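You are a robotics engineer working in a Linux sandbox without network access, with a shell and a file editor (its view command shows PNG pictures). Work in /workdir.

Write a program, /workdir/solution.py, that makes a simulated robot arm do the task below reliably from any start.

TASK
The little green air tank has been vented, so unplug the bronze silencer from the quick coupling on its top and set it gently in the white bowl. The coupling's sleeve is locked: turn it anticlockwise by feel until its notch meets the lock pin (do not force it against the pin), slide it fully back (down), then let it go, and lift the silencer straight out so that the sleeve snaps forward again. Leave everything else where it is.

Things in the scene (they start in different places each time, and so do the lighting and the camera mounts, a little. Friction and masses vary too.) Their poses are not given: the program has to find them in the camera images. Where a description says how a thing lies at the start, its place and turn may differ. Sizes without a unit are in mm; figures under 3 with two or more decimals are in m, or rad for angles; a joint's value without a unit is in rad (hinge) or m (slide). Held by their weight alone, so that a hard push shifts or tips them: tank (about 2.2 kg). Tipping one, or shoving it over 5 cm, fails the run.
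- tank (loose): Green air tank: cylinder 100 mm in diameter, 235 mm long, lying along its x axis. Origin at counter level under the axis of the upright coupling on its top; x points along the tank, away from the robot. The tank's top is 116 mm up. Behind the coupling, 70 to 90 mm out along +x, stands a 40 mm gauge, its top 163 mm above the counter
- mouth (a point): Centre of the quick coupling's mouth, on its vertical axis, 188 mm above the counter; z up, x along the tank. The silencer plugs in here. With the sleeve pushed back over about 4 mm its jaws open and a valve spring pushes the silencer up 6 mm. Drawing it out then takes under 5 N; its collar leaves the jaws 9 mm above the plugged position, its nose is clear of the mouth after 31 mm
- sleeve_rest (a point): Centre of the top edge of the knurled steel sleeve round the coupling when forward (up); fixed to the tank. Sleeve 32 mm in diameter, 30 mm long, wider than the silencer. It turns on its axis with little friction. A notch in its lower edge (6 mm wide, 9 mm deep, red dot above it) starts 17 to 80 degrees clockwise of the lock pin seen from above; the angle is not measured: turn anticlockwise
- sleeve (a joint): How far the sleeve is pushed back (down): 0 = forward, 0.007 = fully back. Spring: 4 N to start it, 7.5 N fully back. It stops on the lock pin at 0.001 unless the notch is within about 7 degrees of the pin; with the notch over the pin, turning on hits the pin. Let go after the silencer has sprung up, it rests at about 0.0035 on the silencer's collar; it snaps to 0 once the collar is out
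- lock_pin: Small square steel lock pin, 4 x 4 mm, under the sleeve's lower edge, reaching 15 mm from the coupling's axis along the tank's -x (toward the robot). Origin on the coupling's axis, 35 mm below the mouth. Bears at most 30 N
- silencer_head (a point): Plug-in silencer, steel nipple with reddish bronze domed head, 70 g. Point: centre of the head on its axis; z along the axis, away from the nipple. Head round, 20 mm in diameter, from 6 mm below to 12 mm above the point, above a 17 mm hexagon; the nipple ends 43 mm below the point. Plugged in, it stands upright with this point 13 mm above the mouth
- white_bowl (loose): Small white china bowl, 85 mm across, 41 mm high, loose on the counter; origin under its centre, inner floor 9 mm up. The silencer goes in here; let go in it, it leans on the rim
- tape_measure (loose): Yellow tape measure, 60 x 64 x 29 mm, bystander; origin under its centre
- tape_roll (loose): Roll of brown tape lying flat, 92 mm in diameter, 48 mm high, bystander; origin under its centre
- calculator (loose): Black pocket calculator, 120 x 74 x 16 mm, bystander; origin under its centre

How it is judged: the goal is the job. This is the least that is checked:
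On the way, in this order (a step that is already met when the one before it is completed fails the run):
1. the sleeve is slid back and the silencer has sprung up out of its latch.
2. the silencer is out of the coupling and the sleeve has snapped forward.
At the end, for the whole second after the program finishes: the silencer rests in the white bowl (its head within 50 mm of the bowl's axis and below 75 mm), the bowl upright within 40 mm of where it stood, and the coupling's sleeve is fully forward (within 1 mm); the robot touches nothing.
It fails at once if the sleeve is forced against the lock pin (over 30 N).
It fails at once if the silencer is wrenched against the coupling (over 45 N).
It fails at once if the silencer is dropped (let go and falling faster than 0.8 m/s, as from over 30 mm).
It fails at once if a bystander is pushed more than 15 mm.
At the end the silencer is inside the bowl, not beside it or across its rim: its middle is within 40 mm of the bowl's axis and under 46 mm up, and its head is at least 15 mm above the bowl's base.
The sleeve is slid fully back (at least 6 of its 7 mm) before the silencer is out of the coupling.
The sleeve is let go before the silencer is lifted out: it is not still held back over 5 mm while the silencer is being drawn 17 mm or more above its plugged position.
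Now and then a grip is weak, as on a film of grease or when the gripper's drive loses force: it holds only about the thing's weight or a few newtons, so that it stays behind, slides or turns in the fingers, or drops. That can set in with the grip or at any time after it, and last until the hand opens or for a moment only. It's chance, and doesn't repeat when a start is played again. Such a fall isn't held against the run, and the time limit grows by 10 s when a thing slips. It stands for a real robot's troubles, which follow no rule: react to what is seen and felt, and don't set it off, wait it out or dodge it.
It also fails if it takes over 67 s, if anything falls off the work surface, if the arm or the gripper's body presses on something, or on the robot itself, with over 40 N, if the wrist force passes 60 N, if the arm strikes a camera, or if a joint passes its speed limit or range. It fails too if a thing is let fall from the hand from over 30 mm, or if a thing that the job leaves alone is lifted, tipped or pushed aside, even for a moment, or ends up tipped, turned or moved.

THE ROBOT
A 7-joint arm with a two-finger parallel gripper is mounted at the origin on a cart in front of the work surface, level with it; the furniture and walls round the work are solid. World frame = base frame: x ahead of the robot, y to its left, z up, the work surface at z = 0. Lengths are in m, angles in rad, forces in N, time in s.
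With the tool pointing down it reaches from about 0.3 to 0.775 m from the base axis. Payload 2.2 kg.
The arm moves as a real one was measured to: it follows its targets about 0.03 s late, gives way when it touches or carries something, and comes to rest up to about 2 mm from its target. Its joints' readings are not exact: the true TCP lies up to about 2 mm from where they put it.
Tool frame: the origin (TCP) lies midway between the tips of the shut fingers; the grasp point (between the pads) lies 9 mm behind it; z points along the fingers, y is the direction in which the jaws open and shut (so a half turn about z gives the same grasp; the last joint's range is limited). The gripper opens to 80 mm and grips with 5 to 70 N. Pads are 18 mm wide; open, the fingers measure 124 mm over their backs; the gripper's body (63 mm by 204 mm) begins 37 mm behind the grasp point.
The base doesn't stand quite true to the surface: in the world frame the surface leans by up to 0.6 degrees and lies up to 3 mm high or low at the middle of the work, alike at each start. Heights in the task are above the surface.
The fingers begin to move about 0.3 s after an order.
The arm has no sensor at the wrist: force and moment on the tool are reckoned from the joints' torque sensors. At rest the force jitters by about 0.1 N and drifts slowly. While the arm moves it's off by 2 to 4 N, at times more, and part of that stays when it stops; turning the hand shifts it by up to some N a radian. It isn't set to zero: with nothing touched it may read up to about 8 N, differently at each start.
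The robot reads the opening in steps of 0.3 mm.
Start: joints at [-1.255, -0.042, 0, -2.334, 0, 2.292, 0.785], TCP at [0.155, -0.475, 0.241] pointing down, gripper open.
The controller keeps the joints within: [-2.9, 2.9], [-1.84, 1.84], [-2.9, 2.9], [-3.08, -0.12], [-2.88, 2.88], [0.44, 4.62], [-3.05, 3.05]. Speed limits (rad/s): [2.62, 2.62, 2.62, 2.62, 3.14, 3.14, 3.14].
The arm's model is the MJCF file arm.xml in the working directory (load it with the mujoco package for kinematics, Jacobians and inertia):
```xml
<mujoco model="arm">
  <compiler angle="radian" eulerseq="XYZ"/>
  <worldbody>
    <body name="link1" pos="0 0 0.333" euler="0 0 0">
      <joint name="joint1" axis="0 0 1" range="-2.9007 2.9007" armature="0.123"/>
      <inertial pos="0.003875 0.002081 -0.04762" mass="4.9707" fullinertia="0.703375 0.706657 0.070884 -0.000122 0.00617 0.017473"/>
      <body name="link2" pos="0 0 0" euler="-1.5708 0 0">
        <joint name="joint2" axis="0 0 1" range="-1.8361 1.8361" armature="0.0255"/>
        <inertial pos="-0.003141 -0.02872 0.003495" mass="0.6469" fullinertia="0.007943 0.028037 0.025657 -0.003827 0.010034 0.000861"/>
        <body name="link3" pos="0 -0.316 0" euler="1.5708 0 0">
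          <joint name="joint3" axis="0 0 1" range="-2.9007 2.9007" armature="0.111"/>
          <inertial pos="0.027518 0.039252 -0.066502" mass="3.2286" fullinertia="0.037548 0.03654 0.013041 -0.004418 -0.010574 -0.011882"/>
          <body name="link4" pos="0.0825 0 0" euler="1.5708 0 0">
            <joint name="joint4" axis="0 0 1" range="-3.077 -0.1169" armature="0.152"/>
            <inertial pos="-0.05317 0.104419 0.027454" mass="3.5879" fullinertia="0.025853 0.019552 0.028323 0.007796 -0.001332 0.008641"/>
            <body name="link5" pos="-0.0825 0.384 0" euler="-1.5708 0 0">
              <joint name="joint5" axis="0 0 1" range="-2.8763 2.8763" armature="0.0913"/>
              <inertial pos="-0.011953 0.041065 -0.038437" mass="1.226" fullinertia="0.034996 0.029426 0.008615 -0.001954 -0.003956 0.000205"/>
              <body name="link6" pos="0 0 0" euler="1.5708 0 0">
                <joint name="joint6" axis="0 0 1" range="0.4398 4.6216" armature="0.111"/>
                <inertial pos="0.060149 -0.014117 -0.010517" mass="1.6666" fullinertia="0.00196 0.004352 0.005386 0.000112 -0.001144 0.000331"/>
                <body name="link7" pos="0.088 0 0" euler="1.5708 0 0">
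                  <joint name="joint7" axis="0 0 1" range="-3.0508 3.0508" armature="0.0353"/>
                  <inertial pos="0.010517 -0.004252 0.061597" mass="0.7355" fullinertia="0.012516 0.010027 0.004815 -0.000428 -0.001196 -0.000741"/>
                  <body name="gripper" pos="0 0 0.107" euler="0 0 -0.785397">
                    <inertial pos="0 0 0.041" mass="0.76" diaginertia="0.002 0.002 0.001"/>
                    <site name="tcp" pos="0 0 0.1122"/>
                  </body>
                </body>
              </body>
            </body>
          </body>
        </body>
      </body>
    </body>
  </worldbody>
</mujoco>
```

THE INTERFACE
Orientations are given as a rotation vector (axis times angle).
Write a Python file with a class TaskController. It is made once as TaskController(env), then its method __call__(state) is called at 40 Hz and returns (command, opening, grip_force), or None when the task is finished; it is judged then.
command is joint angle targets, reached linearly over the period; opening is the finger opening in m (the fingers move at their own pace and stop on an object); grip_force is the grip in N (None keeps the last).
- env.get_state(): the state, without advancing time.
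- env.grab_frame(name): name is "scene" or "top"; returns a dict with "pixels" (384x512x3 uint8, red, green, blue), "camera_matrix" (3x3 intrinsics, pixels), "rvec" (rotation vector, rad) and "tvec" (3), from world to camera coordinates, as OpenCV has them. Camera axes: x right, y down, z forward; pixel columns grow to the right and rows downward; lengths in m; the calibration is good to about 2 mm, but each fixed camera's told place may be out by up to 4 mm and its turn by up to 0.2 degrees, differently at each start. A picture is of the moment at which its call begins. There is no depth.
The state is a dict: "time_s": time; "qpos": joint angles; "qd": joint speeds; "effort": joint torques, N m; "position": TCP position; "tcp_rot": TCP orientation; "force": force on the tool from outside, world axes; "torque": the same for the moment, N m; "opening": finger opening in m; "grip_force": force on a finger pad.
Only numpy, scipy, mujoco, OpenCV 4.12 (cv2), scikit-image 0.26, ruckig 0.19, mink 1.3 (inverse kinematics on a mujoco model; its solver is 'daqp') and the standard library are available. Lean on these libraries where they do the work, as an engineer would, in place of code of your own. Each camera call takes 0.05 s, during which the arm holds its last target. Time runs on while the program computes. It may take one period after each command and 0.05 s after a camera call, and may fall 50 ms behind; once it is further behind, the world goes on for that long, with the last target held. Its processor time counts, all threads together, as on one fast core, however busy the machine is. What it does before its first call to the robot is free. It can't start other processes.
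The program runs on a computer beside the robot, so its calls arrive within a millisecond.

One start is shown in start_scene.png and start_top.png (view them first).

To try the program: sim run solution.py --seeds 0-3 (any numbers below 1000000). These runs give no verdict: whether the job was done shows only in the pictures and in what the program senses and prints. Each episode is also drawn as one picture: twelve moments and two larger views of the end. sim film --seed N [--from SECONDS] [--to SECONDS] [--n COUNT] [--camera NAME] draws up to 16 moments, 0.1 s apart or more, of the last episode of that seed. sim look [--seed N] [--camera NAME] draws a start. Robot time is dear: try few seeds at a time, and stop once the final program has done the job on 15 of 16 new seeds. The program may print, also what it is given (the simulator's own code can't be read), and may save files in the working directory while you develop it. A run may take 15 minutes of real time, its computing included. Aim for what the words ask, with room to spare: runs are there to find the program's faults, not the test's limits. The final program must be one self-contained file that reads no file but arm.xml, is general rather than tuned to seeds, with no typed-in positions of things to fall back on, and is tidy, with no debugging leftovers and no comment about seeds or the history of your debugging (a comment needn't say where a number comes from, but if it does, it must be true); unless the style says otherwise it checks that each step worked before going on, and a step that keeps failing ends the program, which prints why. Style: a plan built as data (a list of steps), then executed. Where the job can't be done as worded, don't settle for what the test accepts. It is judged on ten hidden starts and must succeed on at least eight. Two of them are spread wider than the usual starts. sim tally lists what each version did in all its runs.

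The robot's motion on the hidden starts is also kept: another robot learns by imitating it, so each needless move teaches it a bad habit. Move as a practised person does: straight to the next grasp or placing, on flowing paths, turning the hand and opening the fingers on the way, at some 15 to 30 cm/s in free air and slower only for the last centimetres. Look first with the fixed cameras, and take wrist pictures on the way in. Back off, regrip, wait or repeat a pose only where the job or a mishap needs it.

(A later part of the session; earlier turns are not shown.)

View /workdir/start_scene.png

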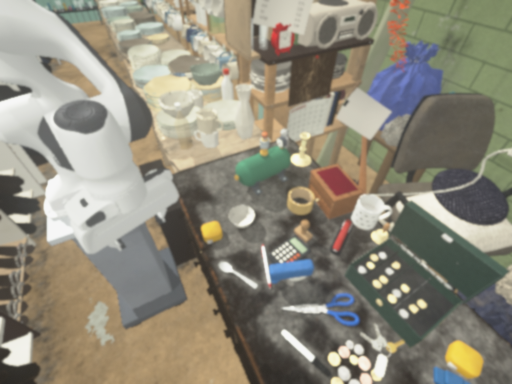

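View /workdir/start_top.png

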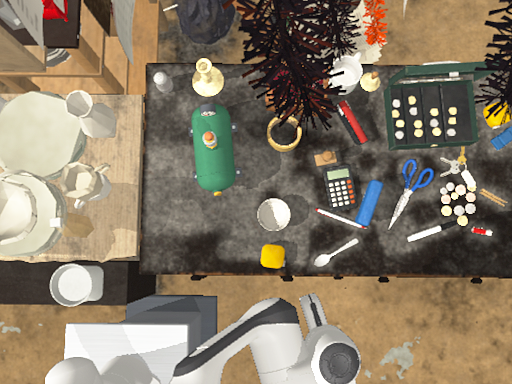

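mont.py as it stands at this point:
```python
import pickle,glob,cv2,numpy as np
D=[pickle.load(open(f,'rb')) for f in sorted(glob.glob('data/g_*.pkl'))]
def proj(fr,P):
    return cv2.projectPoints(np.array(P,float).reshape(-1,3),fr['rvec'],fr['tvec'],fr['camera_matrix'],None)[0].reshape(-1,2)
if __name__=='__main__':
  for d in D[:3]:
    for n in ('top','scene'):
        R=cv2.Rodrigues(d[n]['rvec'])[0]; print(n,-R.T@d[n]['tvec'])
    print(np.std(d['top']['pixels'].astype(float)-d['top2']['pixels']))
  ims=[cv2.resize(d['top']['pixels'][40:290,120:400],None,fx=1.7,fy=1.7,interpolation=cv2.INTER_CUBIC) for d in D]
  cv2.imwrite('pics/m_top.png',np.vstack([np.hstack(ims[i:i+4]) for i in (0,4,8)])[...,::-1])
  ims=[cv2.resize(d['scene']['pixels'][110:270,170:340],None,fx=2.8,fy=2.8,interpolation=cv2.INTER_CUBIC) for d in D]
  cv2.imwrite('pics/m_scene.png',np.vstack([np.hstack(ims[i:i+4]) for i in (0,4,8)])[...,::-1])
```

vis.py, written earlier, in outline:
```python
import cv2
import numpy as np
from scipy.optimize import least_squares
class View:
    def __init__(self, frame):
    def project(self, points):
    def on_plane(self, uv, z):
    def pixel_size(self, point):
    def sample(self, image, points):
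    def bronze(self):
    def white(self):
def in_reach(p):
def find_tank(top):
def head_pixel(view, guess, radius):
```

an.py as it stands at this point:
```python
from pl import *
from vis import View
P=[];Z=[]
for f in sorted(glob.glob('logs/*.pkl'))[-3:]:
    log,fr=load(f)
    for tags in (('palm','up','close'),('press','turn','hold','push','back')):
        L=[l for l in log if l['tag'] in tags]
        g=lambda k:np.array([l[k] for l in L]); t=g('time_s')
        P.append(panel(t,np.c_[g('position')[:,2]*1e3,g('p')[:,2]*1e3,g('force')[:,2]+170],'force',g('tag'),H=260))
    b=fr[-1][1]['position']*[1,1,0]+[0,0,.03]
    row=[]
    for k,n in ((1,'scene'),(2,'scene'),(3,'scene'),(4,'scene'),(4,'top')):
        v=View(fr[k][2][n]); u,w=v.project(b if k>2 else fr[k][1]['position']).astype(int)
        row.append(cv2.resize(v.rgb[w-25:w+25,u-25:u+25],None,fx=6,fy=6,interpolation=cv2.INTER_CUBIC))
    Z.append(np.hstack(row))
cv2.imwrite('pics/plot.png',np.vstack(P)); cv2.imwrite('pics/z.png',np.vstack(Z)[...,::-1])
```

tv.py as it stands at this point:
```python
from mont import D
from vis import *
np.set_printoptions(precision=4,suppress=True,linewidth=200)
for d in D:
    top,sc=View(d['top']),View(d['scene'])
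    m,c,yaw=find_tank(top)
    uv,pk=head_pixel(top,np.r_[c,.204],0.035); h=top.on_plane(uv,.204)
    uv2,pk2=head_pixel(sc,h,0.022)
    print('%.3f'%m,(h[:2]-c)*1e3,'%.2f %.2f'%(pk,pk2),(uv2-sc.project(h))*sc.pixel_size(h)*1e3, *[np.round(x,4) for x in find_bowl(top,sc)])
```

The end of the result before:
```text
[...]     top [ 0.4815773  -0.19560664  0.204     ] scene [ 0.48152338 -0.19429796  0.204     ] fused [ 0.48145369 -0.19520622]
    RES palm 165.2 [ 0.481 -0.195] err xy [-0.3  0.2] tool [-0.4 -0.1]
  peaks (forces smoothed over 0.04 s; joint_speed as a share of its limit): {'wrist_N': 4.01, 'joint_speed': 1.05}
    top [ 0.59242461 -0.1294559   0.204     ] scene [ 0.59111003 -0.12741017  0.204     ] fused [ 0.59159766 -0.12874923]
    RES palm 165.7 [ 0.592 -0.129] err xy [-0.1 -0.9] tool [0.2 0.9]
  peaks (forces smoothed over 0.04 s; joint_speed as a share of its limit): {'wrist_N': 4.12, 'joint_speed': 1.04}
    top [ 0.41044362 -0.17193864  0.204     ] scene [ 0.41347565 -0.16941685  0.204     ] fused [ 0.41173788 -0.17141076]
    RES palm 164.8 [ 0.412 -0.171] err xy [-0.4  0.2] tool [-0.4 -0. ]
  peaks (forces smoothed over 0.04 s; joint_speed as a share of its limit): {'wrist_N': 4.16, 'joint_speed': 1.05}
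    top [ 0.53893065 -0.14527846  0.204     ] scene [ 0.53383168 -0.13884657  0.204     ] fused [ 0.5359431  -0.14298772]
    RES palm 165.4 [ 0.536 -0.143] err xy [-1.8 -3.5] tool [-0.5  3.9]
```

```bash
cd /workdir; cat > an.py <<'E'
from mont import D
from vis import *
d=D[7]; top,sc=View(d['top']),View(d['scene'])
x,y=np.meshgrid(np.arange(0.9,0.25,-0.002),np.arange(0.05,-0.7,-0.002),indexing='ij')
rows=[]
for z in (0.0,0.06,0.09,0.14):
    g=np.stack([x,y,np.full_like(x,z)],-1)
    a,b=top.sample(top.rgb,g),sc.sample(sc.rgb,g)
    im=np.vstack([a,b,(a//2+b//2)])
    for k in range(3):
        for X in (0.8,0.7,0.6): cv2.line(im,(0,k*len(a)+int((0.9-X)/.002)),(400,k*len(a)+int((0.9-X)/.002)),(0,255,255))
    rows.append(im)
cv2.imwrite('pics/z.png',np.hstack(rows)[...,::-1])
E
python an.py
```

View /workdir/pics/z.png

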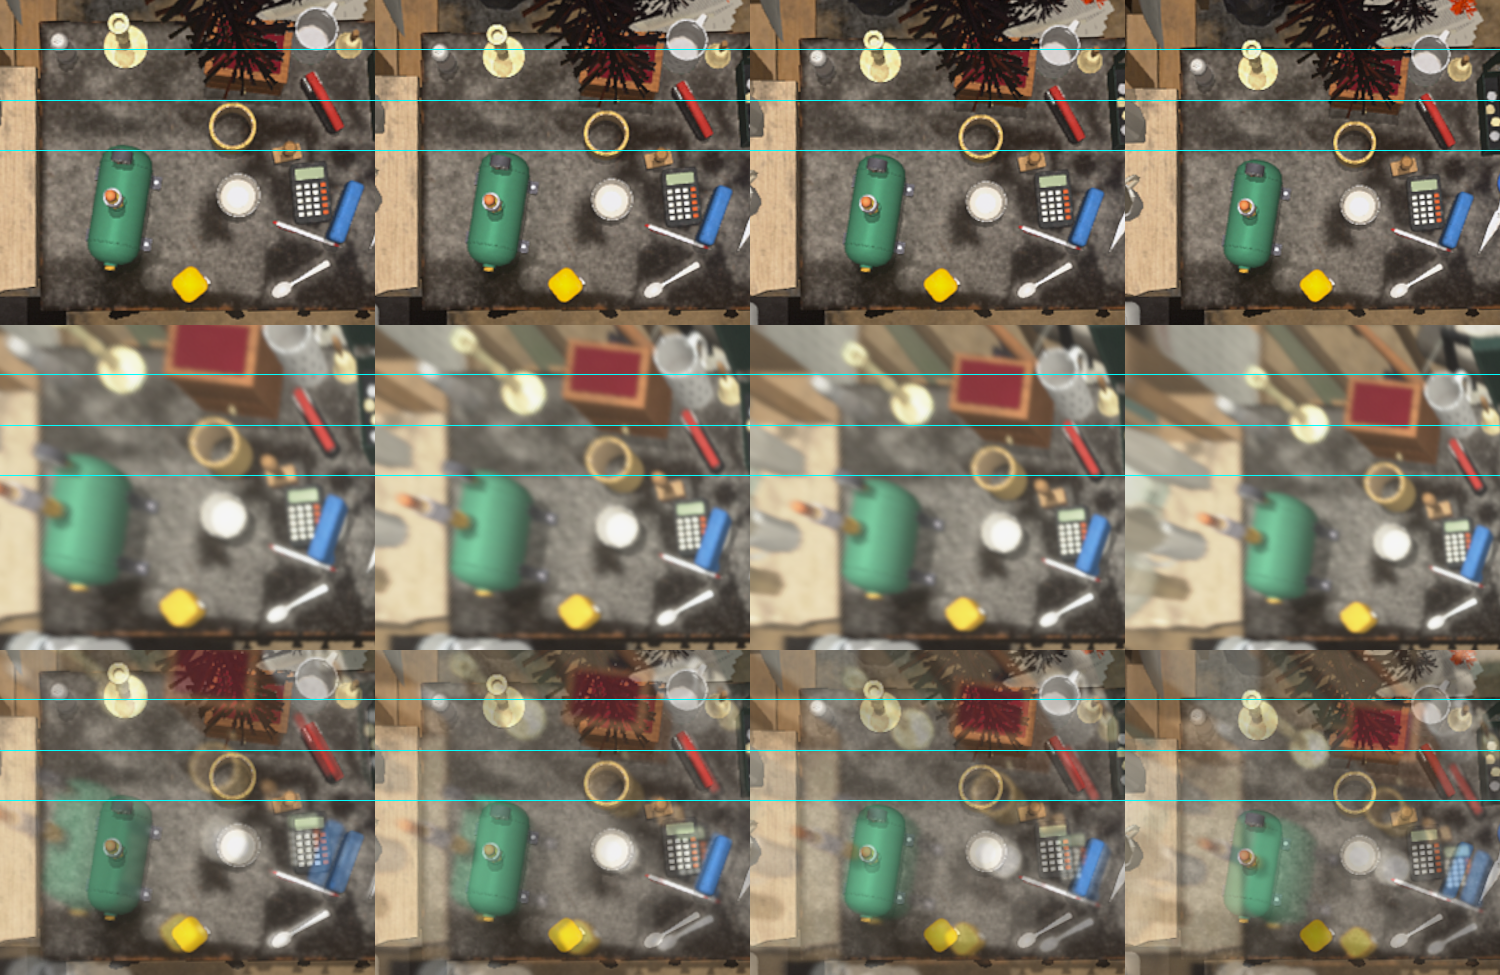

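```bash
cd /workdir; cat > solution.py <<'E'
"""Unplug the bronze silencer from the air tank's quick coupling and set it in the white bowl.

The job is the list of steps PLAN, at the end of this file. Each step is a generator that
yields once per control period and checks its own result. A step that fails raises Mishap,
and the list that RECOVERY holds for that mishap replaces the rest of the plan.

The arm gives way like a spring of about 2 N/mm, and its position reading is much quieter
than its force reading. So it presses by putting its target beyond the contact, and it feels
the sleeve by how far the hand sinks. Units are m, rad, N and s.
"""
from collections import Counter, deque, namedtuple

import cv2
import mujoco
import numpy as np
import ruckig
from scipy.optimize import least_squares
from scipy.spatial.transform import Rotation

cv2.setNumThreads(1)

# The robot.
DT = 0.025
REACH = (0.30, 0.78)
JOINT_SPEED = 0.8 * np.array([2.62, 2.62, 2.62, 2.62, 3.14, 3.14, 3.14])
FINGER_DELAY = 0.3
PAD_ABOVE_TIP = 0.009
HAND_HALF_SIZE = np.array([0.032, 0.102])
FINGER_HALF_WIDTH, FINGER_THICKNESS = 0.011, 0.016

# The things; heights are above the counter.
TANK_LENGTH, TANK_RADIUS, TANK_AXIS_Z = 0.235, 0.050, 0.066
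SLEEVE_WIDTH, SLEEVE_TOP_Z, SLEEVE_STROKE, SLEEVE_ON_COLLAR = 0.032, 0.186, 0.007, 0.0035
HEAD_WIDTH, HEAD_Z, HEAD_SPRING, NOSE_LENGTH = 0.020, 0.201, 0.006, 0.043
HEAD_SEEN_Z = HEAD_Z + 0.003
BOWL_RADIUS, BOWL_HEIGHT, BOWL_FLOOR_Z = 0.0425, 0.041, 0.009

# The fingertips take only the sleeve's top few mm: any deeper, and the palm would be in
# the way of the silencer as it springs up.
SLEEVE_GRIP_Z = SLEEVE_TOP_Z - 0.006
SLEEVE_REGRIP_Z = SLEEVE_GRIP_Z - 0.002
HEAD_GRIP_Z = HEAD_Z + HEAD_SPRING - PAD_ABOVE_TIP - 0.002
DRAW_LENGTH = 0.042
TRAVEL_Z, LOOK_Z = 0.29, 0.17

FREE_SPEED, NEAR_SPEED, FEEL_SPEED, TURN_SPEED, JAW_SPEED = 0.28, 0.12, 0.022, 0.5, 0.045
GRIP_FORCE = 20.0
LIGHT_PRESS, FIRM_PRESS = 0.0055, 0.0075  # target below the hand: about 10 N and 15 N
NOTCH_DROP = 0.0014
MAX_TURN = np.radians(100)
BRONZE_MIN = 0.05
MAX_RETRIES = 3


class Mishap(Exception):
    """A step did not work; kind is a key of RECOVERY."""

    def __init__(self, kind, why):
        super().__init__(why)
        self.kind = kind


# ---------------------------------------------------------------------------- seeing

class View:
    """One calibrated picture, with maps of how bronze and how white each pixel is."""

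    def __init__(self, frame):
        self.rgb = np.asarray(frame["pixels"])
        self.K = np.asarray(frame["camera_matrix"], float)
        self.R = cv2.Rodrigues(np.asarray(frame["rvec"], float))[0]
        self.t = np.asarray(frame["tvec"], float).ravel()
        self.eye = -self.R.T @ self.t
        r, g, b = cv2.split(self.rgb.astype(np.float32))
        self.bronze = (r - g - 0.7 * np.abs(g - b)) / (r + 40)
        self.white = np.minimum(np.minimum(r, g), b) / 255

    def project(self, points):
        p = (np.asarray(points) @ self.R.T + self.t) @ self.K.T
        return p[..., :2] / p[..., 2:]

    def on_plane(self, pixels, z):
        pixels = np.asarray(pixels, float)
        rays = np.insert(pixels, 2, 1.0, axis=-1) @ np.linalg.inv(self.K).T @ self.R
        return self.eye + rays * (z - self.eye[2]) / rays[..., 2:]

    def pixel_size(self, point):
        return (self.R @ point + self.t)[2] / self.K[0, 0]

    def sample(self, image, points):
        """The image's values at a two-dimensional array of world points."""
        uv = self.project(points).astype(np.float32)
        return cv2.remap(image, uv[..., 0], uv[..., 1], cv2.INTER_LINEAR)


def heading(angle):
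    """Level unit vector(s) at the given angle(s) from the x axis."""
    return np.stack([np.cos(angle), np.sin(angle), np.zeros_like(angle)], -1)


def bearing(vector):
    return np.arctan2(vector[1], vector[0])


def at_height(point, z):
    return np.array([point[0], point[1], z])


def in_reach(points):
    radius = np.hypot(points[..., 0], points[..., 1])
    return (radius > REACH[0]) & (radius < REACH[1]) & (points[..., 0] > 0)


def reach_grid(z, step):
    x, y = np.mgrid[0.15:REACH[1] + 0.07:step, -REACH[1]:REACH[1]:step]
    return np.stack([x, y, np.full_like(x, z)], -1)


def brightest(image):
    return np.unravel_index(image.argmax(), image.shape)


def find_tank(top):
    """Points along the axis of the tank's barrel, or None."""
    green = cv2.inRange(cv2.cvtColor(top.rgb, cv2.COLOR_RGB2HSV), (55, 70, 40), (90, 255, 255))
    green = cv2.morphologyEx(green, cv2.MORPH_OPEN, np.ones((3, 3), np.uint8))
    best, least_misfit = None, 0.06
    for contour in cv2.findContours(green, cv2.RETR_EXTERNAL, cv2.CHAIN_APPROX_SIMPLE)[0]:
        outline = top.on_plane(contour[:, 0], TANK_AXIS_Z)[:, :2].astype(np.float32)
        centre, size, angle = cv2.minAreaRect(outline)
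        centre = at_height(centre, TANK_AXIS_Z)
        misfit = abs(max(size) - TANK_LENGTH) + abs(min(size) - 2 * TANK_RADIUS)
        if misfit < least_misfit and in_reach(centre):
            half = heading(np.radians(angle + (0 if size[0] > size[1] else 90)))
            half *= TANK_LENGTH / 2 - 0.7 * TANK_RADIUS
            best, least_misfit = np.linspace(centre - half, centre + half, 15), misfit
    return best


def head_pixel(view, guess, radius):
    """Centre of the bronze spot that shows within radius of the guess, or None."""
    scale = view.pixel_size(guess)
    v, u = np.indices(view.bronze.shape, np.float32)
    u0, v0 = view.project(guess).astype(np.float32)
    smooth = cv2.GaussianBlur(view.bronze, (0, 0), 0.005 / scale)
    smooth *= cv2.magnitude(u - u0, v - v0) < radius / scale
    row, col = map(int, brightest(smooth))
    if smooth[row, col] < BRONZE_MIN:
        return None
    weight = np.clip(view.bronze / smooth[row, col] - 0.3, 0, 0.4)
    weight *= cv2.magnitude(u - col, v - row) < 0.015 / scale
    return np.array([(weight * u).sum(), (weight * v).sum()]) / weight.sum()


def find_head(top, scene, guess, radius):
    """The silencer's head at the guess's height, averaged over both cameras, or None."""
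    pixel = head_pixel(top, guess, radius)
    if pixel is None:
        return None
    head = top.on_plane(pixel, guess[2])
    second = head_pixel(scene, head, 0.015)
    if second is None:
        return head

    def misses(xy):
        point = at_height(xy, head[2])
        return np.concatenate([(view.project(point) - seen) * view.pixel_size(point)
                               for view, seen in ((top, pixel), (scene, second))])

    return at_height(least_squares(misses, head[:2]).x, head[2])


def find_bowl(top, scene):
    """Centre of the white disc of the bowl's size that both cameras see, or None."""
    step = 0.004
    grid = reach_grid(0.8 * BOWL_HEIGHT, step)
    radius = np.hypot(*np.mgrid[-15:16, -15:16]) * step
    disc, ring = radius < BOWL_RADIUS - 0.006, np.abs(radius - BOWL_RADIUS - 0.010) < 0.006
    white = (2 * top.sample(top.white, grid) + scene.sample(scene.white, grid)) / 3
    contrast = cv2.filter2D(white, -1, disc / disc.sum() - ring / ring.sum()) * in_reach(grid)
    if contrast.max() < 0.2:
        return None
    centre = at_height(grid[brightest(contrast)], BOWL_HEIGHT)
    spokes = heading(np.linspace(0, 2 * np.pi, 48, endpoint=False))
    radii = np.arange(0.030, 0.056, 0.0005)
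    profile = top.sample(top.white, centre + spokes[:, None] * radii[:, None])
    edge = radii[2:-2][(profile[:, :-4] - profile[:, 4:]).argmax(1)]
    rim = (centre + spokes * edge[:, None])[:, :2]
    fit = least_squares(lambda xy: np.linalg.norm(rim - xy, axis=1) - BOWL_RADIUS,
                        centre[:2], loss="soft_l1", f_scale=0.001)
    return at_height(fit.x, 0.0)


def find_fallen(before, now):
    """Head and nose direction of a silencer that is new in the (top, scene) views, or None."""
    new_top, new_scene = (cv2.GaussianBlur(b.bronze - np.maximum(a.bronze, 0), (0, 0), sigma)
                          for a, b, sigma in zip(before, now, (1.8, 1.0)))
    top, scene = now
    grid = reach_grid(HEAD_WIDTH / 2, 0.003)
    score = top.sample(new_top, grid) * in_reach(grid)
    if score.max() < BRONZE_MIN:
        return None
    head = grid[brightest(score)]
    pixel = top.project(head)
    ray = np.array([top.on_plane(pixel, z) for z in np.arange(0.0, 0.13, 0.002)])
    agreement = scene.sample(new_scene, ray[None])[0]
    if agreement.max() > BRONZE_MIN and ray[agreement.argmax(), 2] > HEAD_WIDTH:
        head = ray[agreement.argmax()]
    head = find_head(top, scene, head, 0.010)
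    if head is None:
        return None
    change = cv2.absdiff(top.rgb, before[0].rgb).max(-1).astype(np.float32)
    spokes = heading(np.linspace(0, 2 * np.pi, 90, endpoint=False))
    shank = spokes[:, None] * np.linspace(0.014, 0.040, 14)[:, None]
    seen = np.sqrt(top.sample(change, top.on_plane(pixel, head[2]) + shank)).mean(1)
    seen = sum(np.roll(seen, shift) for shift in range(-2, 3))
    return head, spokes[seen.argmax()]


# ---------------------------------------------------------------------------- moving

def pointing_down(yaw):
    return Rotation.from_euler("xz", [np.pi, yaw]).as_matrix()


def rounded_path(points, radius=0.10):
    """Points along a polyline with rounded corners, and their distances from its start."""
    path = [points[0]]
    u = np.linspace(0, 1, 40)[:, None]
    for before, corner, after in zip(points, points[1:], points[2:]):
        a, b = (corner + (end - corner) * radius / max(np.linalg.norm(end - corner), 2 * radius)
                for end in (before, after))
        path.extend((1 - u) ** 2 * a + 2 * u * (1 - u) * corner + u ** 2 * b)
    path = np.array(path + [points[-1]])
    return path, np.r_[0, np.cumsum(np.linalg.norm(np.diff(path, axis=0), axis=1) + 1e-7)]


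def roomy_yaw(point, yaws, obstacles):
    """The first of the yaws that leaves room round the hand, else the roomiest, and its room.

    Each obstacle is (centres, radius, half size of the part of the hand that could meet it).
    """
    def room(yaw):
        gaps = []
        for centres, radius, half_size in obstacles:
            local = np.abs((centres - point) @ pointing_down(yaw))[:, :2]
            gaps.append(np.linalg.norm(np.maximum(local - half_size, 0), axis=1).min() - radius)
        return min(*gaps, 0.018)

    yaw = max(yaws, key=room)
    return yaw, room(yaw)


def fan(middle, spread):
    """Angles within spread of the middle, nearest first."""
    return middle + np.array(sorted(np.linspace(-spread, spread, 37), key=abs))


class Arm:
    """Keeps a target pose for the downward-pointing hand, and the moves that shift it."""

    def __init__(self):
        self.model = mujoco.MjModel.from_xml_path("arm.xml")
        self.data = mujoco.MjData(self.model)
        self.joints = None
        self.trail = deque(maxlen=4)
        self.forces = deque(maxlen=3)
        self.velocity = np.zeros(3)

    def sense(self, state):
        self.position = np.array(state["position"])
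        self.opening, self.grip_force = state["opening"], state["grip_force"]
        self.trail.append(self.position)
        self.forces.append(state["force"])
        self.force = np.mean(self.forces, axis=0)
        if self.joints is None:
            self.joints = np.array(state["qpos"])
            self.target, rotation = self.pose(self.joints)
            self.yaw = bearing(rotation[:, 0])
            self.open(0.08)
        self.last_target = self.target.copy()

    def command(self):
        self.velocity = (self.target - self.last_target) / DT
        self.jaw = max(self.jaw_goal, self.jaw - JAW_SPEED * DT)
        step = self.solve(self.target, pointing_down(self.yaw)) - self.joints
        step /= max(1.0, np.max(np.abs(step) / (JOINT_SPEED * DT)))
        self.joints = np.clip(self.joints + step, *(self.model.jnt_range + [0.02, -0.02]).T)
        return self.joints, self.jaw, GRIP_FORCE

    def pose(self, joints):
        self.data.qpos[:] = joints
        mujoco.mj_kinematics(self.model, self.data)
        mujoco.mj_comPos(self.model, self.data)
        site = self.data.site("tcp")
        return site.xpos.copy(), site.xmat.reshape(3, 3).copy()

    def solve(self, point, rotation):
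        """Inverse kinematics by damped Newton steps; joint 3 stays put, and the elbow up."""
        joints, jacobian = self.joints.copy(), np.zeros((6, 7))
        for _ in range(3):
            p, r = self.pose(joints)
            mujoco.mj_jacSite(self.model, self.data, jacobian[:3], jacobian[3:], 0)
            jacobian[:, 2] = 0
            error = np.r_[point - p, Rotation.from_matrix(rotation @ r.T).as_rotvec()]
            joints += jacobian.T @ np.linalg.solve(jacobian @ jacobian.T + 1e-4 * np.eye(6), error)
        return joints

    @property
    def give(self):
        """How far the hand is held above its target."""
        return self.position[2] - self.target[2]

    def open(self, width):
        self.jaw = self.jaw_goal = width

    def close_on(self, width):
        self.jaw_goal = width - 0.012

    def float_sideways(self):
        """Let the target follow the hand, so that it centres on what it grips."""
        self.target[:2] += 0.3 * (self.position - self.target)[:2]

    def wait(self, seconds, until=lambda: False):
        for _ in range(round(seconds / DT)):
            if until():
                return
            yield

    def brake(self):
        for velocity in np.linspace(self.velocity, 0, 2 + int(np.linalg.norm(self.velocity) / 0.04))[1:]:
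            self.target += velocity * DT
            yield

    def glide(self, points, yaw=None, speed=FREE_SPEED, end_speed=0.0, close_on=None, watch=None):
        """Move smoothly past the points, turning on the way and calling watch every period.

        With close_on, the fingers are ordered early so that they start closing on arrival.
        """
        path, along = rounded_path([self.target.copy(), *points])
        first_yaw, turn = self.yaw, 0.0 if yaw is None else yaw - self.yaw
        limits = ruckig.InputParameter(1)
        limits.current_velocity = [min(np.linalg.norm(self.velocity), speed, np.sqrt(0.3 * along[-1]))]
        limits.target_position, limits.target_velocity = [along[-1]], [end_speed]
        limits.max_velocity = [min(speed, along[-1] / max(abs(turn), 1e-6))]
        limits.max_acceleration, limits.min_acceleration, limits.max_jerk = [0.7], [-0.4], [4.0]
        timing = ruckig.Trajectory(1)
        ruckig.Ruckig(1).calculate(limits, timing)
        for t in np.linspace(0, timing.duration, max(1, round(timing.duration / DT)) + 1)[1:]:
            if watch:
                watch()
            if close_on and timing.duration - t < FINGER_DELAY:
                self.close_on(close_on)
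            s = timing.at_time(t)[0][0]
            self.target = np.array([np.interp(s, along, axis) for axis in path.T])
            u = s / along[-1]
            self.yaw = first_yaw + turn * u * u * (3 - 2 * u)
            yield

    def lower_to_touch(self, lowest, watch=None):
        """Sink slowly until something stops the hand, or to the lowest height."""
        while self.target[2] > lowest:
            if watch:
                watch()
            if self.give > 0.0025 and self.trail[0][2] - self.position[2] < FEEL_SPEED * DT:
                self.target[2] = self.position[2] - 0.0005
                return
            self.target[2] -= FEEL_SPEED * DT
            yield

    def press(self, give, lowest):
        """Push down until the arm gives way by so much, or the hand sinks to the lowest height."""
        while self.give < give and self.position[2] > lowest:
            self.target[2] -= FEEL_SPEED * DT
            self.float_sideways()
            yield
        yield from self.wait(0.1)

    def let_go(self, width):
        """Take the load off the fingers and open them where they are."""
        self.open(width)
        yield from self.brake()
        rest = self.position[2]
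        for _ in range(round(1.5 / DT)):
            if self.opening > width - 0.004:
                return
            self.target[2] += np.clip(rest - self.target[2], -0.04 * DT, 0.04 * DT)
            yield
        raise Mishap("hand stuck", "the fingers do not open")


# ---------------------------------------------------------------------------- the steps

class Job:
    """The steps of the job, and what has been learnt about the scene."""

    def __init__(self, env, arm):
        self.env, self.arm = env, arm
        self.may_have_sprung = False
        self.in_bowl = False

    def look(self):
        return View(self.env.grab_frame("top")), View(self.env.grab_frame("scene"))

    def bump_guard(self):
        force = self.arm.force

        def watch():
            if np.linalg.norm(self.arm.force - force) > 22:
                raise Mishap("silencer missing", "the hand bumped into something")
        return watch

    def check_held(self):
        if self.arm.opening < HEAD_WIDTH - 0.010:
            raise Mishap("silencer dropped", "the silencer fell out of the fingers")

    def survey(self):
        arm = self.arm
        self.home, self.home_yaw = arm.target.copy(), arm.yaw
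        self.first_views = top, scene = self.look()
        self.tank, self.bowl = find_tank(top), find_bowl(top, scene)
        if self.tank is None or self.bowl is None:
            raise Mishap("not seen", f"cannot see the {'tank' if self.tank is None else 'bowl'}")
        self.coupling = find_head(top, scene, at_height(self.tank.mean(0), HEAD_SEEN_Z), 0.035)
        if self.coupling is None:
            raise Mishap("not seen", "cannot see the silencer on the tank")
        # The jaws centre the hand along their own direction, so they are lined up with the
        # oblique camera's line of sight, along which the coupling's place is least sure.
        self.sleeve_yaw = (bearing(self.coupling - scene.eye) % np.pi) - np.pi / 2
        yield

    def reach_coupling(self, z, width):
        self.arm.open(width + 0.020)
        yield from self.arm.glide([at_height(self.coupling, TRAVEL_Z), at_height(self.coupling, z)],
                                  self.sleeve_yaw, close_on=width, watch=self.bump_guard())

    def return_to(self, z, width):
        """Open the hand at the coupling and move it along the axis for a fresh grip."""
        arm = self.arm
        yield from arm.let_go(width + 0.016)
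        wound_up = width == SLEEVE_WIDTH and arm.yaw - self.sleeve_yaw > np.pi / 2
        yield from arm.glide([at_height(self.coupling, z)], self.sleeve_yaw if wound_up else None,
                             NEAR_SPEED, close_on=width, watch=self.bump_guard())

    def grip(self, width, mishap, slack=0.003):
        arm = self.arm
        arm.close_on(width)
        for _ in range(round(2.0 / DT)):
            if arm.grip_force > 0.7 * GRIP_FORCE or arm.opening < width - 0.010:
                break
            if arm.grip_force > 0.1:
                arm.float_sideways()
            yield
        for _ in range(3):
            arm.float_sideways()
            yield
        if abs(arm.opening - width) > slack:
            raise Mishap(mishap, f"the fingers stopped at {arm.opening * 1000:.0f} mm")
        if arm.grip_force < 0.5 * GRIP_FORCE:
            raise Mishap(mishap, f"the grip is only {arm.grip_force:.0f} N")

    def turn_to_notch(self):
        """Rest the sleeve lightly on the pin and turn it until the notch lets it drop."""
        arm = self.arm
        self.coupling, self.grip_z = arm.position, arm.position[2]
        past_pin = self.grip_z - 0.003
        yield from arm.press(LIGHT_PRESS, past_pin)
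        self.was_locked = arm.position[2] > past_pin
        if not self.was_locked:
            return
        on_pin, first_yaw, rate = arm.position[2], arm.yaw, 0.0
        while arm.position[2] > on_pin - NOTCH_DROP:
            if arm.yaw - first_yaw > MAX_TURN:
                raise Mishap("sleeve slipped", "felt no notch")
            rate = min(TURN_SPEED, rate + 3.0 * DT)
            arm.yaw += rate * DT
            arm.float_sideways()
            yield

    def slide_back(self):
        """Push to a firm stop, which must come after the sleeve's stroke."""
        arm = self.arm
        # A sleeve whose silencer sprang up in an earlier try starts from half way back.
        half_way = self.may_have_sprung and not self.was_locked
        least = SLEEVE_STROKE - 0.0003 - (SLEEVE_ON_COLLAR if half_way else 0.0)
        most = SLEEVE_STROKE + 0.002
        yield from arm.press(FIRM_PRESS, self.grip_z - most)
        stroke = self.grip_z - arm.position[2]
        self.may_have_sprung |= stroke > SLEEVE_ON_COLLAR
        if not least < stroke < most:
            raise Mishap("sleeve slipped", f"the hand sank {stroke * 1000:.1f} mm")
        self.coupling = arm.position

    def move_up_to_head(self):
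        """Ease the sleeve up onto the collar, let it go and carry on up to the head."""
        arm = self.arm
        arm.open(SLEEVE_WIDTH + 0.006)
        on_collar = arm.position[2] + SLEEVE_STROKE - SLEEVE_ON_COLLAR
        for _ in range(round(1.5 / DT)):
            if arm.opening > SLEEVE_WIDTH + 0.001:
                break
            arm.target[2] = min(on_collar, arm.target[2] + 0.025 * DT)
            yield
        else:
            raise Mishap("hand stuck", "the fingers do not open")
        yield from arm.glide([at_height(self.coupling, HEAD_GRIP_Z)], speed=NEAR_SPEED,
                             close_on=HEAD_WIDTH)

    def draw_out(self):
        """Lift straight up, slowly until the silencer proves to be free."""
        arm = self.arm
        start, width, force = arm.position[2], arm.opening, arm.force[2]
        self.nose_below_tip = NOSE_LENGTH + start - HEAD_Z - HEAD_SPRING
        self.nose_spread, self.middle_offset = 0.015, 0.0

        def watch():
            if arm.opening < width - 0.002:
                raise Mishap("silencer stayed", "the fingers slid off the silencer")

        while arm.position[2] < start + 0.005:
            if arm.give < -0.008 or (arm.give < -0.0045 and arm.force[2] < force - 9):
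                self.may_have_sprung = False
                raise Mishap("sleeve slipped", "the silencer is still latched")
            watch()
            arm.target[2] += 0.03 * DT
            yield
        yield from arm.glide([at_height(arm.target, start + DRAW_LENGTH)], speed=NEAR_SPEED,
                             end_speed=NEAR_SPEED, watch=watch)

    def carry(self):
        """Arc over to the bowl, laying the hand across the counter as far as the tank allows."""
        arm = self.arm
        across = np.pi * np.round(arm.yaw / np.pi)
        yaw, _ = roomy_yaw(self.bowl, fan(across, np.pi / 2), [(self.tank, TANK_RADIUS, HAND_HALF_SIZE)])
        spot = self.bowl - self.middle_offset * heading(yaw)
        rise = max(arm.target[2] + 0.03, self.carry_z(spot))
        low = BOWL_FLOOR_Z + self.nose_below_tip + self.nose_spread
        yield from arm.glide([at_height(arm.target, rise), at_height(spot, min(rise, 0.22)), at_height(spot, low)],
                             yaw, end_speed=FEEL_SPEED, watch=self.check_held)

    def carry_z(self, spot):
        """A height at which the hand passes over whatever lies between here and the spot."""
        line = np.linspace(self.arm.target, spot, 20)
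        gap = np.linalg.norm((line[:, None] - self.tank)[..., :2], axis=-1).min()
        return 0.25 if gap < TANK_RADIUS + HAND_HALF_SIZE[1] + 0.02 else 0.14

    def set_down(self):
        arm = self.arm
        yield from arm.lower_to_touch(BOWL_FLOOR_Z + self.nose_below_tip - 0.008, self.check_held)
        yield from arm.let_go(arm.opening + 0.012)

    def withdraw(self):
        arm = self.arm
        yield from arm.brake()
        if arm.target[2] < LOOK_Z:
            yield from arm.glide([at_height(arm.target, LOOK_Z)])

    def confirm(self):
        scene = View(self.env.grab_frame("scene"))
        if head_pixel(scene, at_height(self.bowl, 0.035), 0.030) is None:
            raise Mishap("silencer missing", "cannot see the silencer in the bowl")
        yield

    def clear_view(self):
        """Go back to where the first pictures were taken."""
        arm = self.arm
        yield from arm.let_go(0.05)
        if np.linalg.norm(arm.target - self.home) > 0.01:
            yield from arm.glide([at_height(arm.target, TRAVEL_Z), self.home], self.home_yaw)

    def search(self):
        """Find the silencer again, once it lies still."""
        earlier = None
        for _ in range(12):
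            views = self.look()
            fallen = find_fallen(self.first_views, views)
            if find_head(*views, at_height(self.coupling, HEAD_SEEN_Z + HEAD_SPRING), 0.012) is not None:
                raise Mishap("silencer in coupling", "the silencer is still in the coupling")
            if fallen and earlier and np.linalg.norm((fallen[0] - earlier[0])[:2]) < 0.002:
                self.head, self.nose = fallen
                in_bowl = np.linalg.norm((self.head - self.bowl)[:2]) < BOWL_RADIUS - 0.004
                if in_bowl:
                    return
                raise Mishap("silencer astray", "the silencer lies outside the bowl")
            earlier = fallen
            yield from self.arm.wait(0.15)
        raise Mishap("silencer gone", "cannot find the silencer at rest within reach")

    def reach_fallen(self):
        """Come down over the head, with the jaws as square to the silencer as there is room for."""
        arm = self.arm
        width = HEAD_WIDTH + 0.022
        spot = self.head + 0.003 * self.nose
        square = (bearing(self.nose) - bearing(spot) + np.pi / 2) % np.pi - np.pi / 2 + bearing(spot)
        fingers = np.array([FINGER_HALF_WIDTH, width / 2 + FINGER_THICKNESS])
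        yaw, room = roomy_yaw(spot, fan(square, np.radians(50)),
                              [(self.tank, TANK_RADIUS, HAND_HALF_SIZE), (self.bowl[None], BOWL_RADIUS, fingers)])
        if room < 0.002:
            raise Mishap("silencer gone", "no room for the hand where the silencer lies")
        self.nose_below_tip, self.nose_spread = 0.006, 0.045
        self.middle_offset = 0.012 * np.sign(self.nose @ heading(yaw))
        arm.open(width)
        yield from arm.glide([at_height(spot, TRAVEL_Z), at_height(spot, spot[2] + 0.012)], yaw,
                             end_speed=FEEL_SPEED, watch=self.bump_guard())
        yield from arm.lower_to_touch(spot[2] - PAD_ABOVE_TIP + 0.001)


# ---------------------------------------------------------------------------- the plan

Step = namedtuple("Step", "name action arguments", defaults=[()])

UNLOCK = [
    Step("grip the sleeve", Job.grip, (SLEEVE_WIDTH, "sleeve slipped")),
    Step("turn to the notch", Job.turn_to_notch),
    Step("slide the sleeve back", Job.slide_back),
    Step("let the sleeve go", Job.move_up_to_head),
]
UNPLUG = [
    Step("grip the head", Job.grip, (HEAD_WIDTH, "silencer stayed")),
    Step("draw the silencer out", Job.draw_out),
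]
FINISH = [
    Step("withdraw", Job.withdraw),
    Step("check the bowl", Job.confirm),
]
DELIVER = [
    Step("carry to the bowl", Job.carry),
    Step("set the silencer down", Job.set_down),
    *FINISH,
]
PLAN = [
    Step("survey", Job.survey),
    Step("reach the sleeve", Job.reach_coupling, (SLEEVE_GRIP_Z, SLEEVE_WIDTH)),
    *UNLOCK, *UNPLUG, *DELIVER,
]

# What to do from each kind of mishap on; the other kinds end the program.
RECOVERY = {
    "not seen": PLAN,
    "sleeve slipped": [
        Step("return to the sleeve", Job.return_to, (SLEEVE_REGRIP_Z, SLEEVE_WIDTH)),
        *UNLOCK, *UNPLUG, *DELIVER,
    ],
    "silencer stayed": [
        Step("return to the head", Job.return_to, (HEAD_GRIP_Z, HEAD_WIDTH)),
        *UNPLUG, *DELIVER,
    ],
    "silencer dropped": FINISH,
    "silencer missing": [
        Step("clear the view", Job.clear_view),
        Step("search", Job.search),
    ],
    "silencer in coupling": [
        Step("reach the head", Job.reach_coupling, (HEAD_GRIP_Z, HEAD_WIDTH)),
        *UNPLUG, *DELIVER,
    ],
    "silencer astray": [
        Step("reach the fallen silencer", Job.reach_fallen),
        Step("grip the fallen silencer", Job.grip, (HEAD_WIDTH, "silencer missing", 0.006)),
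        *DELIVER,
    ],
}


class TaskController:
    def __init__(self, env):
        self.arm = Arm()
        self.job = Job(env, self.arm)
        self.run = self.execute(PLAN)

    def __call__(self, state):
        self.arm.sense(state)
        try:
            next(self.run)
        except StopIteration:
            return None
        return self.arm.command()

    def execute(self, plan):
        steps, mishaps = deque(plan), Counter()
        while steps:
            self.step = steps.popleft()
            try:
                yield from self.step.action(self.job, *self.step.arguments)
            except Mishap as mishap:
                print(f"{self.step.name}: {mishap}")
                mishaps[mishap.kind] += 1
                if mishap.kind not in RECOVERY or mishaps[mishap.kind] > MAX_RETRIES:
                    print(f"Giving up ({mishap.kind}).")
                    yield from self.arm.brake()
                    return
                steps = deque(RECOVERY[mishap.kind])
        print("Done: the silencer is in the bowl.")
E
cat > logger.txt <<'E'

import pickle, time
_TC=TaskController
class _Env:
    def __init__(s,env,c): s.env=env; s.c=c
    def grab_frame(s,n):
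        f=s.env.grab_frame(n); s.c.frames.append((s.c.step.name,s.c.st,n,f)); return f
class TaskController(_TC):
    def __init__(s,env):
        s.log=[]; s.frames=[]; s.env=env; super().__init__(_Env(env,s))
    def __call__(s,st):
        s.st=st; r=super().__call__(st); a=s.arm
        if r is None:
            for n in ('top','scene'): s.job.env.grab_frame(n)
            f=f'/workdir/logs/s_{time.time():.2f}.pkl'
            pickle.dump((s.log,s.frames),open(f,'wb'))
            L=s.log; seg={}
            for l in L: seg.setdefault(l['tag'],[]).append(l)
            try:
                T=seg['turn to the notch']
                print(f[9:],'turn %.0f'%np.degrees(T[-1]['yaw']-T[0]['yaw']),'gripz %.1f stroke %.1f'%(T[0]['position'][2]*1e3,(T[0]['position'][2]-seg['slide the sleeve back'][-1]['position'][2])*1e3),
                  'floor %.1f'%(seg['set the silencer down'][-1]['position'][2]*1e3),'yaw %.0f'%np.degrees(a.yaw),'cpl',s.job.coupling[:2].round(3),'bowl',s.job.bowl[:2].round(3))
            except Exception as e: print(f,repr(e))
            return None
        s.log.append(dict(st,tag=s.step.name,p=a.target.copy(),yaw=a.yaw,cq=r[0].copy(),copen=r[1]))
        return r
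E
cat > tv.py <<'E'
from mont import D
from solution import *
import time
for d in D:
    t0=time.process_time()
    top,sc=View(d['top']),View(d['scene']); tank=find_tank(top); b=find_bowl(top,sc); h=find_head(top,sc,at_height(tank.mean(0),HEAD_SEEN_Z),.035)
    print(h.round(4),b.round(4),np.round(roomy_yaw(b,fan(0,np.pi/2),[(tank,TANK_RADIUS,HAND_HALF_SIZE)]),3),'%.3f'%(time.process_time()-t0), head_pixel(sc,at_height(b,.035),.03))
E
python tv.py; cat solution.py logger.txt > dev.py; sim run dev.py --seeds 10-13; python pl.py -
```

View /workdir/pics/plot.png

```text
[ 0.6334 -0.1262  0.204 ] [ 0.5306 -0.3668  0.    ] [0.    0.018] 0.126 None
[ 0.575  -0.2458  0.204 ] [ 0.3937 -0.3534  0.    ] [0.    0.018] 0.055 None
[ 0.4717 -0.1723  0.204 ] [ 0.3893 -0.3887  0.    ] [0.    0.018] 0.048 None
[ 0.5927 -0.1929  0.204 ] [ 0.4281 -0.4035  0.    ] [0.    0.018] 0.043 None
[ 0.5021 -0.1589  0.204 ] [ 0.6354 -0.3124  0.    ] [-0.436  0.018] 0.045 None
[ 0.5915 -0.1233  0.204 ] [ 0.3876 -0.4645  0.    ] [0.    0.018] 0.043 None
[ 0.5916 -0.1288  0.204 ] [ 0.4145 -0.4384  0.    ] [0.    0.018] 0.046 None
[ 0.4815 -0.1952  0.204 ] [ 0.5043 -0.4237  0.    ] [0.    0.018] 0.044 None
[ 0.4864 -0.1434  0.204 ] [ 0.3687 -0.334   0.    ] [0.    0.018] 0.044 None
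[ 0.3809 -0.1736  0.204 ] [ 0.4456 -0.3586  0.    ] [-0.785  0.018] 0.044 None
[ 0.4118 -0.1714  0.204 ] [ 0.4355 -0.4179  0.    ] [0.    0.018] 0.045 None
[ 0.536 -0.143  0.204] [ 0.5732 -0.3537  0.    ] [0.    0.018] 0.043 None
seed 10: ran (13.6 s)
  peaks (forces smoothed over 0.04 s; joint_speed as a share of its limit): {'wrist_N': 17.55, 'joint_speed': 0.25}
  printed:
    Done: the silencer is in the bowl.
    logs/s_1799215794.94.pkl turn 43 gripz 179.4 stroke 7.6 floor 40.7 yaw 0 cpl [ 0.486 -0.147] bowl [ 0.369 -0.334]
seed 11: ran (13.6 s)
  peaks (forces smoothed over 0.04 s; joint_speed as a share of its limit): {'wrist_N': 20.47, 'joint_speed': 0.42}
  printed:
    Done: the silencer is in the bowl.
    logs/s_1799215800.23.pkl turn 53 gripz 179.4 stroke 7.6 floor 42.0 yaw -45 cpl [ 0.383 -0.176] bowl [ 0.446 -0.359]
seed 12: ran (14.6 s)
  peaks (forces smoothed over 0.04 s; joint_speed as a share of its limit): {'wrist_N': 15.15, 'joint_speed': 0.22}
  printed:
    Done: the silencer is in the bowl.
    logs/s_1799215800.14.pkl turn 72 gripz 179.4 stroke 7.6 floor 40.5 yaw 0 cpl [ 0.557 -0.205] bowl [ 0.444 -0.358]
seed 13: ran (15.45 s)
  peaks (forces smoothed over 0.04 s; joint_speed as a share of its limit): {'wrist_N': 16.02, 'joint_speed': 0.23}
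  printed:
    draw the silencer out: the fingers slid off the silencer
    Done: the silencer is in the bowl.
    logs/s_1799215812.96.pkl turn 20 gripz 179.4 stroke 7.6 floor 41.0 yaw -0 cpl [ 0.546 -0.146] bowl [ 0.446 -0.416]
seed 10 drawn, picture: /workdir/pics/film_27_10.png
seed 11 drawn, picture: /workdir/pics/film_27_11.png
seed 12 drawn, picture: /workdir/pics/film_27_12.png
seed 13 drawn, picture: /workdir/pics/film_27_13.png
4 run
```

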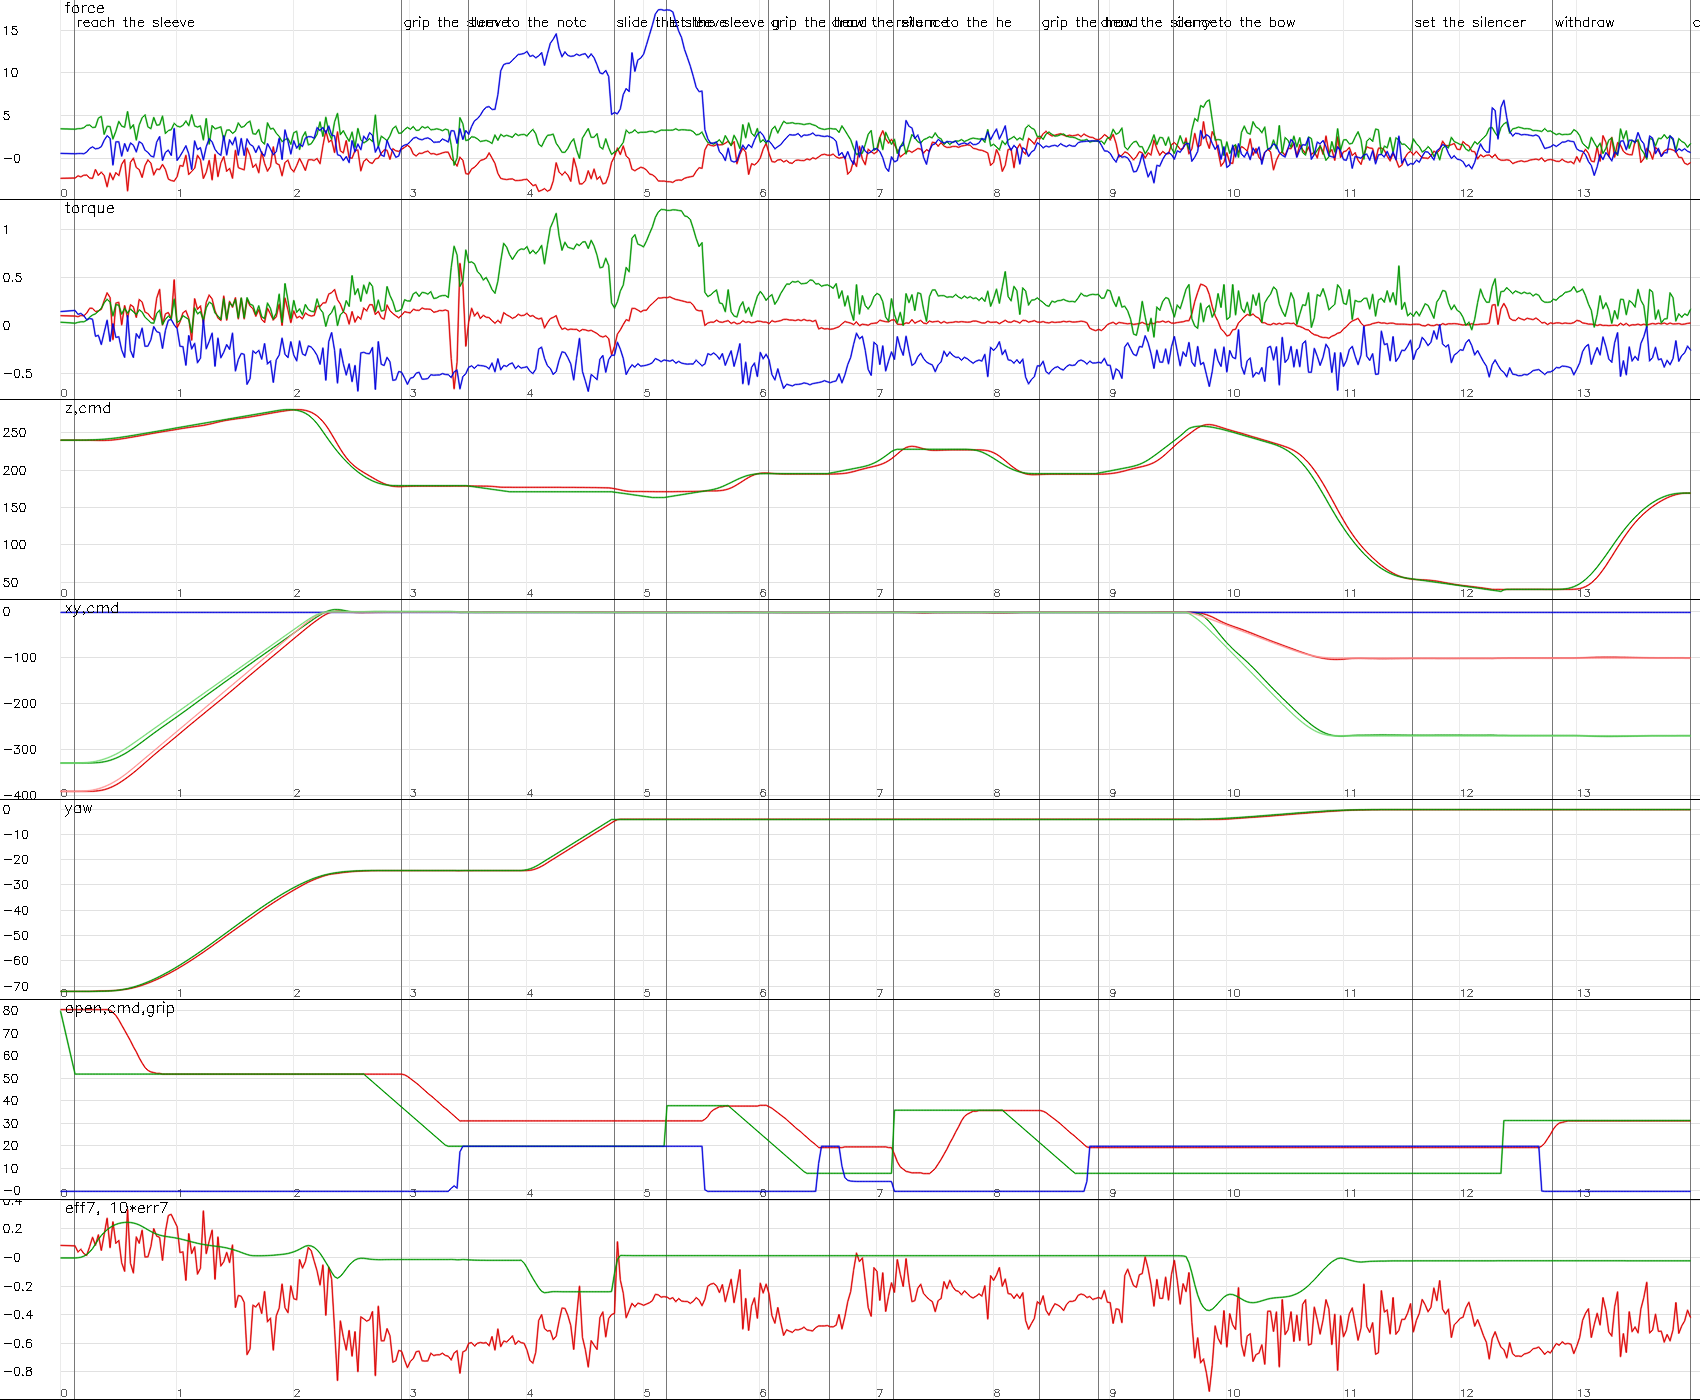

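```bash
cd /workdir; python - <<'E'
s=open('solution.py').read()
def rep(a,b):
    global s
    assert s.count(a)==1,a
    s=s.replace(a,b)
rep('''    for before, corner, after in zip(points, points[1:], points[2:]):
        a, b = (corner + (end - corner) * radius / max(np.linalg.norm(end - corner), 2 * radius)
                for end in (before, after))
        path.extend(''','''    for corner, after in zip(points[1:], points[2:]):
        a, b = (corner + (end - corner) * radius / max(np.linalg.norm(end - corner), radius)
                for end in (path[-1], (corner + after) / 2))
        path.extend(''')
rep('''        self.may_have_sprung = False
        self.in_bowl = False
''','''        self.home = self.home_yaw = self.first_views = None
        self.tank = self.bowl = self.coupling = self.fallen = None
        self.sleeve_yaw = self.grip_z = self.hold = None
        self.was_locked, self.may_have_sprung = True, False
''')
rep('''class Job:
''','''# How the silencer sits in the fingers: its lowest point below the fingertips, how much lower
# that is if it slides or swings, and its middle's offset along the hand's x axis.
Hold = namedtuple("Hold", "below_tips sag offset")


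class Job:
''')
rep('''        self.nose_below_tip = NOSE_LENGTH + start - HEAD_Z - HEAD_SPRING
        self.nose_spread, self.middle_offset = 0.015, 0.0
''','''        self.hold = Hold(NOSE_LENGTH + start - HEAD_Z - HEAD_SPRING, sag=0.015, offset=0.0)
''')
rep('''                raise Mishap("silencer stayed", "the fingers slid off the silencer")
''','''                raise Mishap("silencer stayed", "the fingers slid off the silencer")
            if arm.grip_force < 0.5 * GRIP_FORCE and arm.position[2] < start + 0.012:
                raise Mishap("silencer stayed", "the grip went slack")
''')
rep('''        across = np.pi * np.round(arm.yaw / np.pi)
        yaw, _ = roomy_yaw(self.bowl, fan(across, np.pi / 2),''','''        yaw, _ = roomy_yaw(self.bowl, fan(0.0, np.pi / 2),''')
rep("self.middle_offset * heading","self.hold.offset * heading")
rep("self.nose_below_tip + self.nose_spread","self.hold.below_tips + self.hold.sag")
rep("BOWL_FLOOR_Z + self.nose_below_tip - 0.008","BOWL_FLOOR_Z + self.hold.below_tips - 0.008")
rep('''        arm = self.arm
        yield from arm.brake()
        if arm.target[2] < LOOK_Z:
            yield from arm.glide([at_height(arm.target, LOOK_Z)])
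''','''        yield from self.arm.glide([at_height(self.arm.target, LOOK_Z)])
''')
rep('Mishap("silencer dropped",','Mishap("silencer missing",')
rep('''    "silencer dropped": FINISH,
''','')
rep('''FINISH = [
    Step("withdraw", Job.withdraw),
    Step("check the bowl", Job.confirm),
]
''','')
rep('''    *FINISH,
''','''    Step("withdraw", Job.withdraw),
    Step("check the bowl", Job.confirm),
''')
rep('''                self.head, self.nose = fallen
                in_bowl = np.linalg.norm((self.head - self.bowl)[:2]) < BOWL_RADIUS - 0.004
                if in_bowl:
                    return
''','''                self.fallen, bowl = fallen, find_bowl(*views)
                if bowl is not None:
                    self.bowl = bowl
                if np.linalg.norm((fallen[0] - self.bowl)[:2]) < BOWL_RADIUS - 0.004:
                    return
''')
rep('''        spot = self.head + 0.003 * self.nose
        square = (bearing(self.nose) - bearing(spot) + np.pi / 2) % np.pi - np.pi / 2 + bearing(spot)
''','''        head, nose = self.fallen
        spot = head + 0.003 * nose
        mid_wrist = bearing(spot) + np.pi / 4
        square = mid_wrist + (bearing(nose) - mid_wrist + np.pi / 2) % np.pi - np.pi / 2
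''')
rep('''        self.nose_below_tip, self.nose_spread = 0.006, 0.045
        self.middle_offset = 0.012 * np.sign(self.nose @ heading(yaw))
''','''        self.hold = Hold(below_tips=0.003, sag=0.040, offset=0.012 * np.sign(nose @ heading(yaw)))
''')
open('solution.py','w').write(s)
E
cat > inj_drop.txt <<'E'
_T2=TaskController
class TaskController(_T2):
    t0=None
    def __call__(s,st):
        r=super().__call__(st)
        if r is None: return r
        if s.step.name.startswith('carry') and s.t0 is None and np.linalg.norm((s.arm.position-s.job.bowl)[:2])<DIST: s.t0=st['time_s']
        if s.t0 and st['time_s']<s.t0+0.12: return r[0],0.03,r[2]
        return r
E
(cat solution.py logger.txt; echo "DIST=0.21"; cat inj_drop.txt) > t_drop.py; sim run t_drop.py --seeds 14-17
```

```text
seed 14: ran (13.75 s)
  peaks (forces smoothed over 0.04 s; joint_speed as a share of its limit): {'wrist_N': 13.51, 'joint_speed': 0.32}
  printed:
    carry to the bowl: the silencer fell out of the fingers
    Done: the silencer is in the bowl.
    /workdir/logs/s_1799215938.82.pkl KeyError('set the silencer down')
seed 15: ran (12.9 s)
  peaks (forces smoothed over 0.04 s; joint_speed as a share of its limit): {'wrist_N': 17.37, 'joint_speed': 0.35}
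  printed:
    carry to the bowl: the silencer fell out of the fingers
    Done: the silencer is in the bowl.
    /workdir/logs/s_1799215939.47.pkl KeyError('set the silencer down')
seed 16: ran (35.38 s)
  peaks (forces smoothed over 0.04 s; joint_speed as a share of its limit): {'wrist_N': 18.07, 'joint_speed': 0.4}
  printed:
    carry to the bowl: the silencer fell out of the fingers
    search: the silencer lies outside the bowl
    grip the fallen silencer: the fingers stopped at 9 mm
    search: the silencer lies outside the bowl
    grip the fallen silencer: the fingers stopped at 9 mm
    search: the silencer lies outside the bowl
    grip the fallen silencer: the fingers stopped at 9 mm
    Giving up (silencer missing).
    /workdir/logs/s_1799215988.75.pkl KeyError('set the silencer down')
seed 17: ran (13.55 s)
  peaks (forces smoothed over 0.04 s; joint_speed as a share of its limit): {'wrist_N': 14.85, 'joint_speed': 0.39}
  printed:
    carry to the bowl: the silencer fell out of the fingers
    Done: the silencer is in the bowl.
    /workdir/logs/s_1799215936.57.pkl KeyError('set the silencer down')
seed 14 drawn, picture: /workdir/pics/film_31_14.png
seed 15 drawn, picture: /workdir/pics/film_31_15.png
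seed 16 drawn, picture: /workdir/pics/film_31_16.png
seed 17 drawn, picture: /workdir/pics/film_31_17.png
4 run
```

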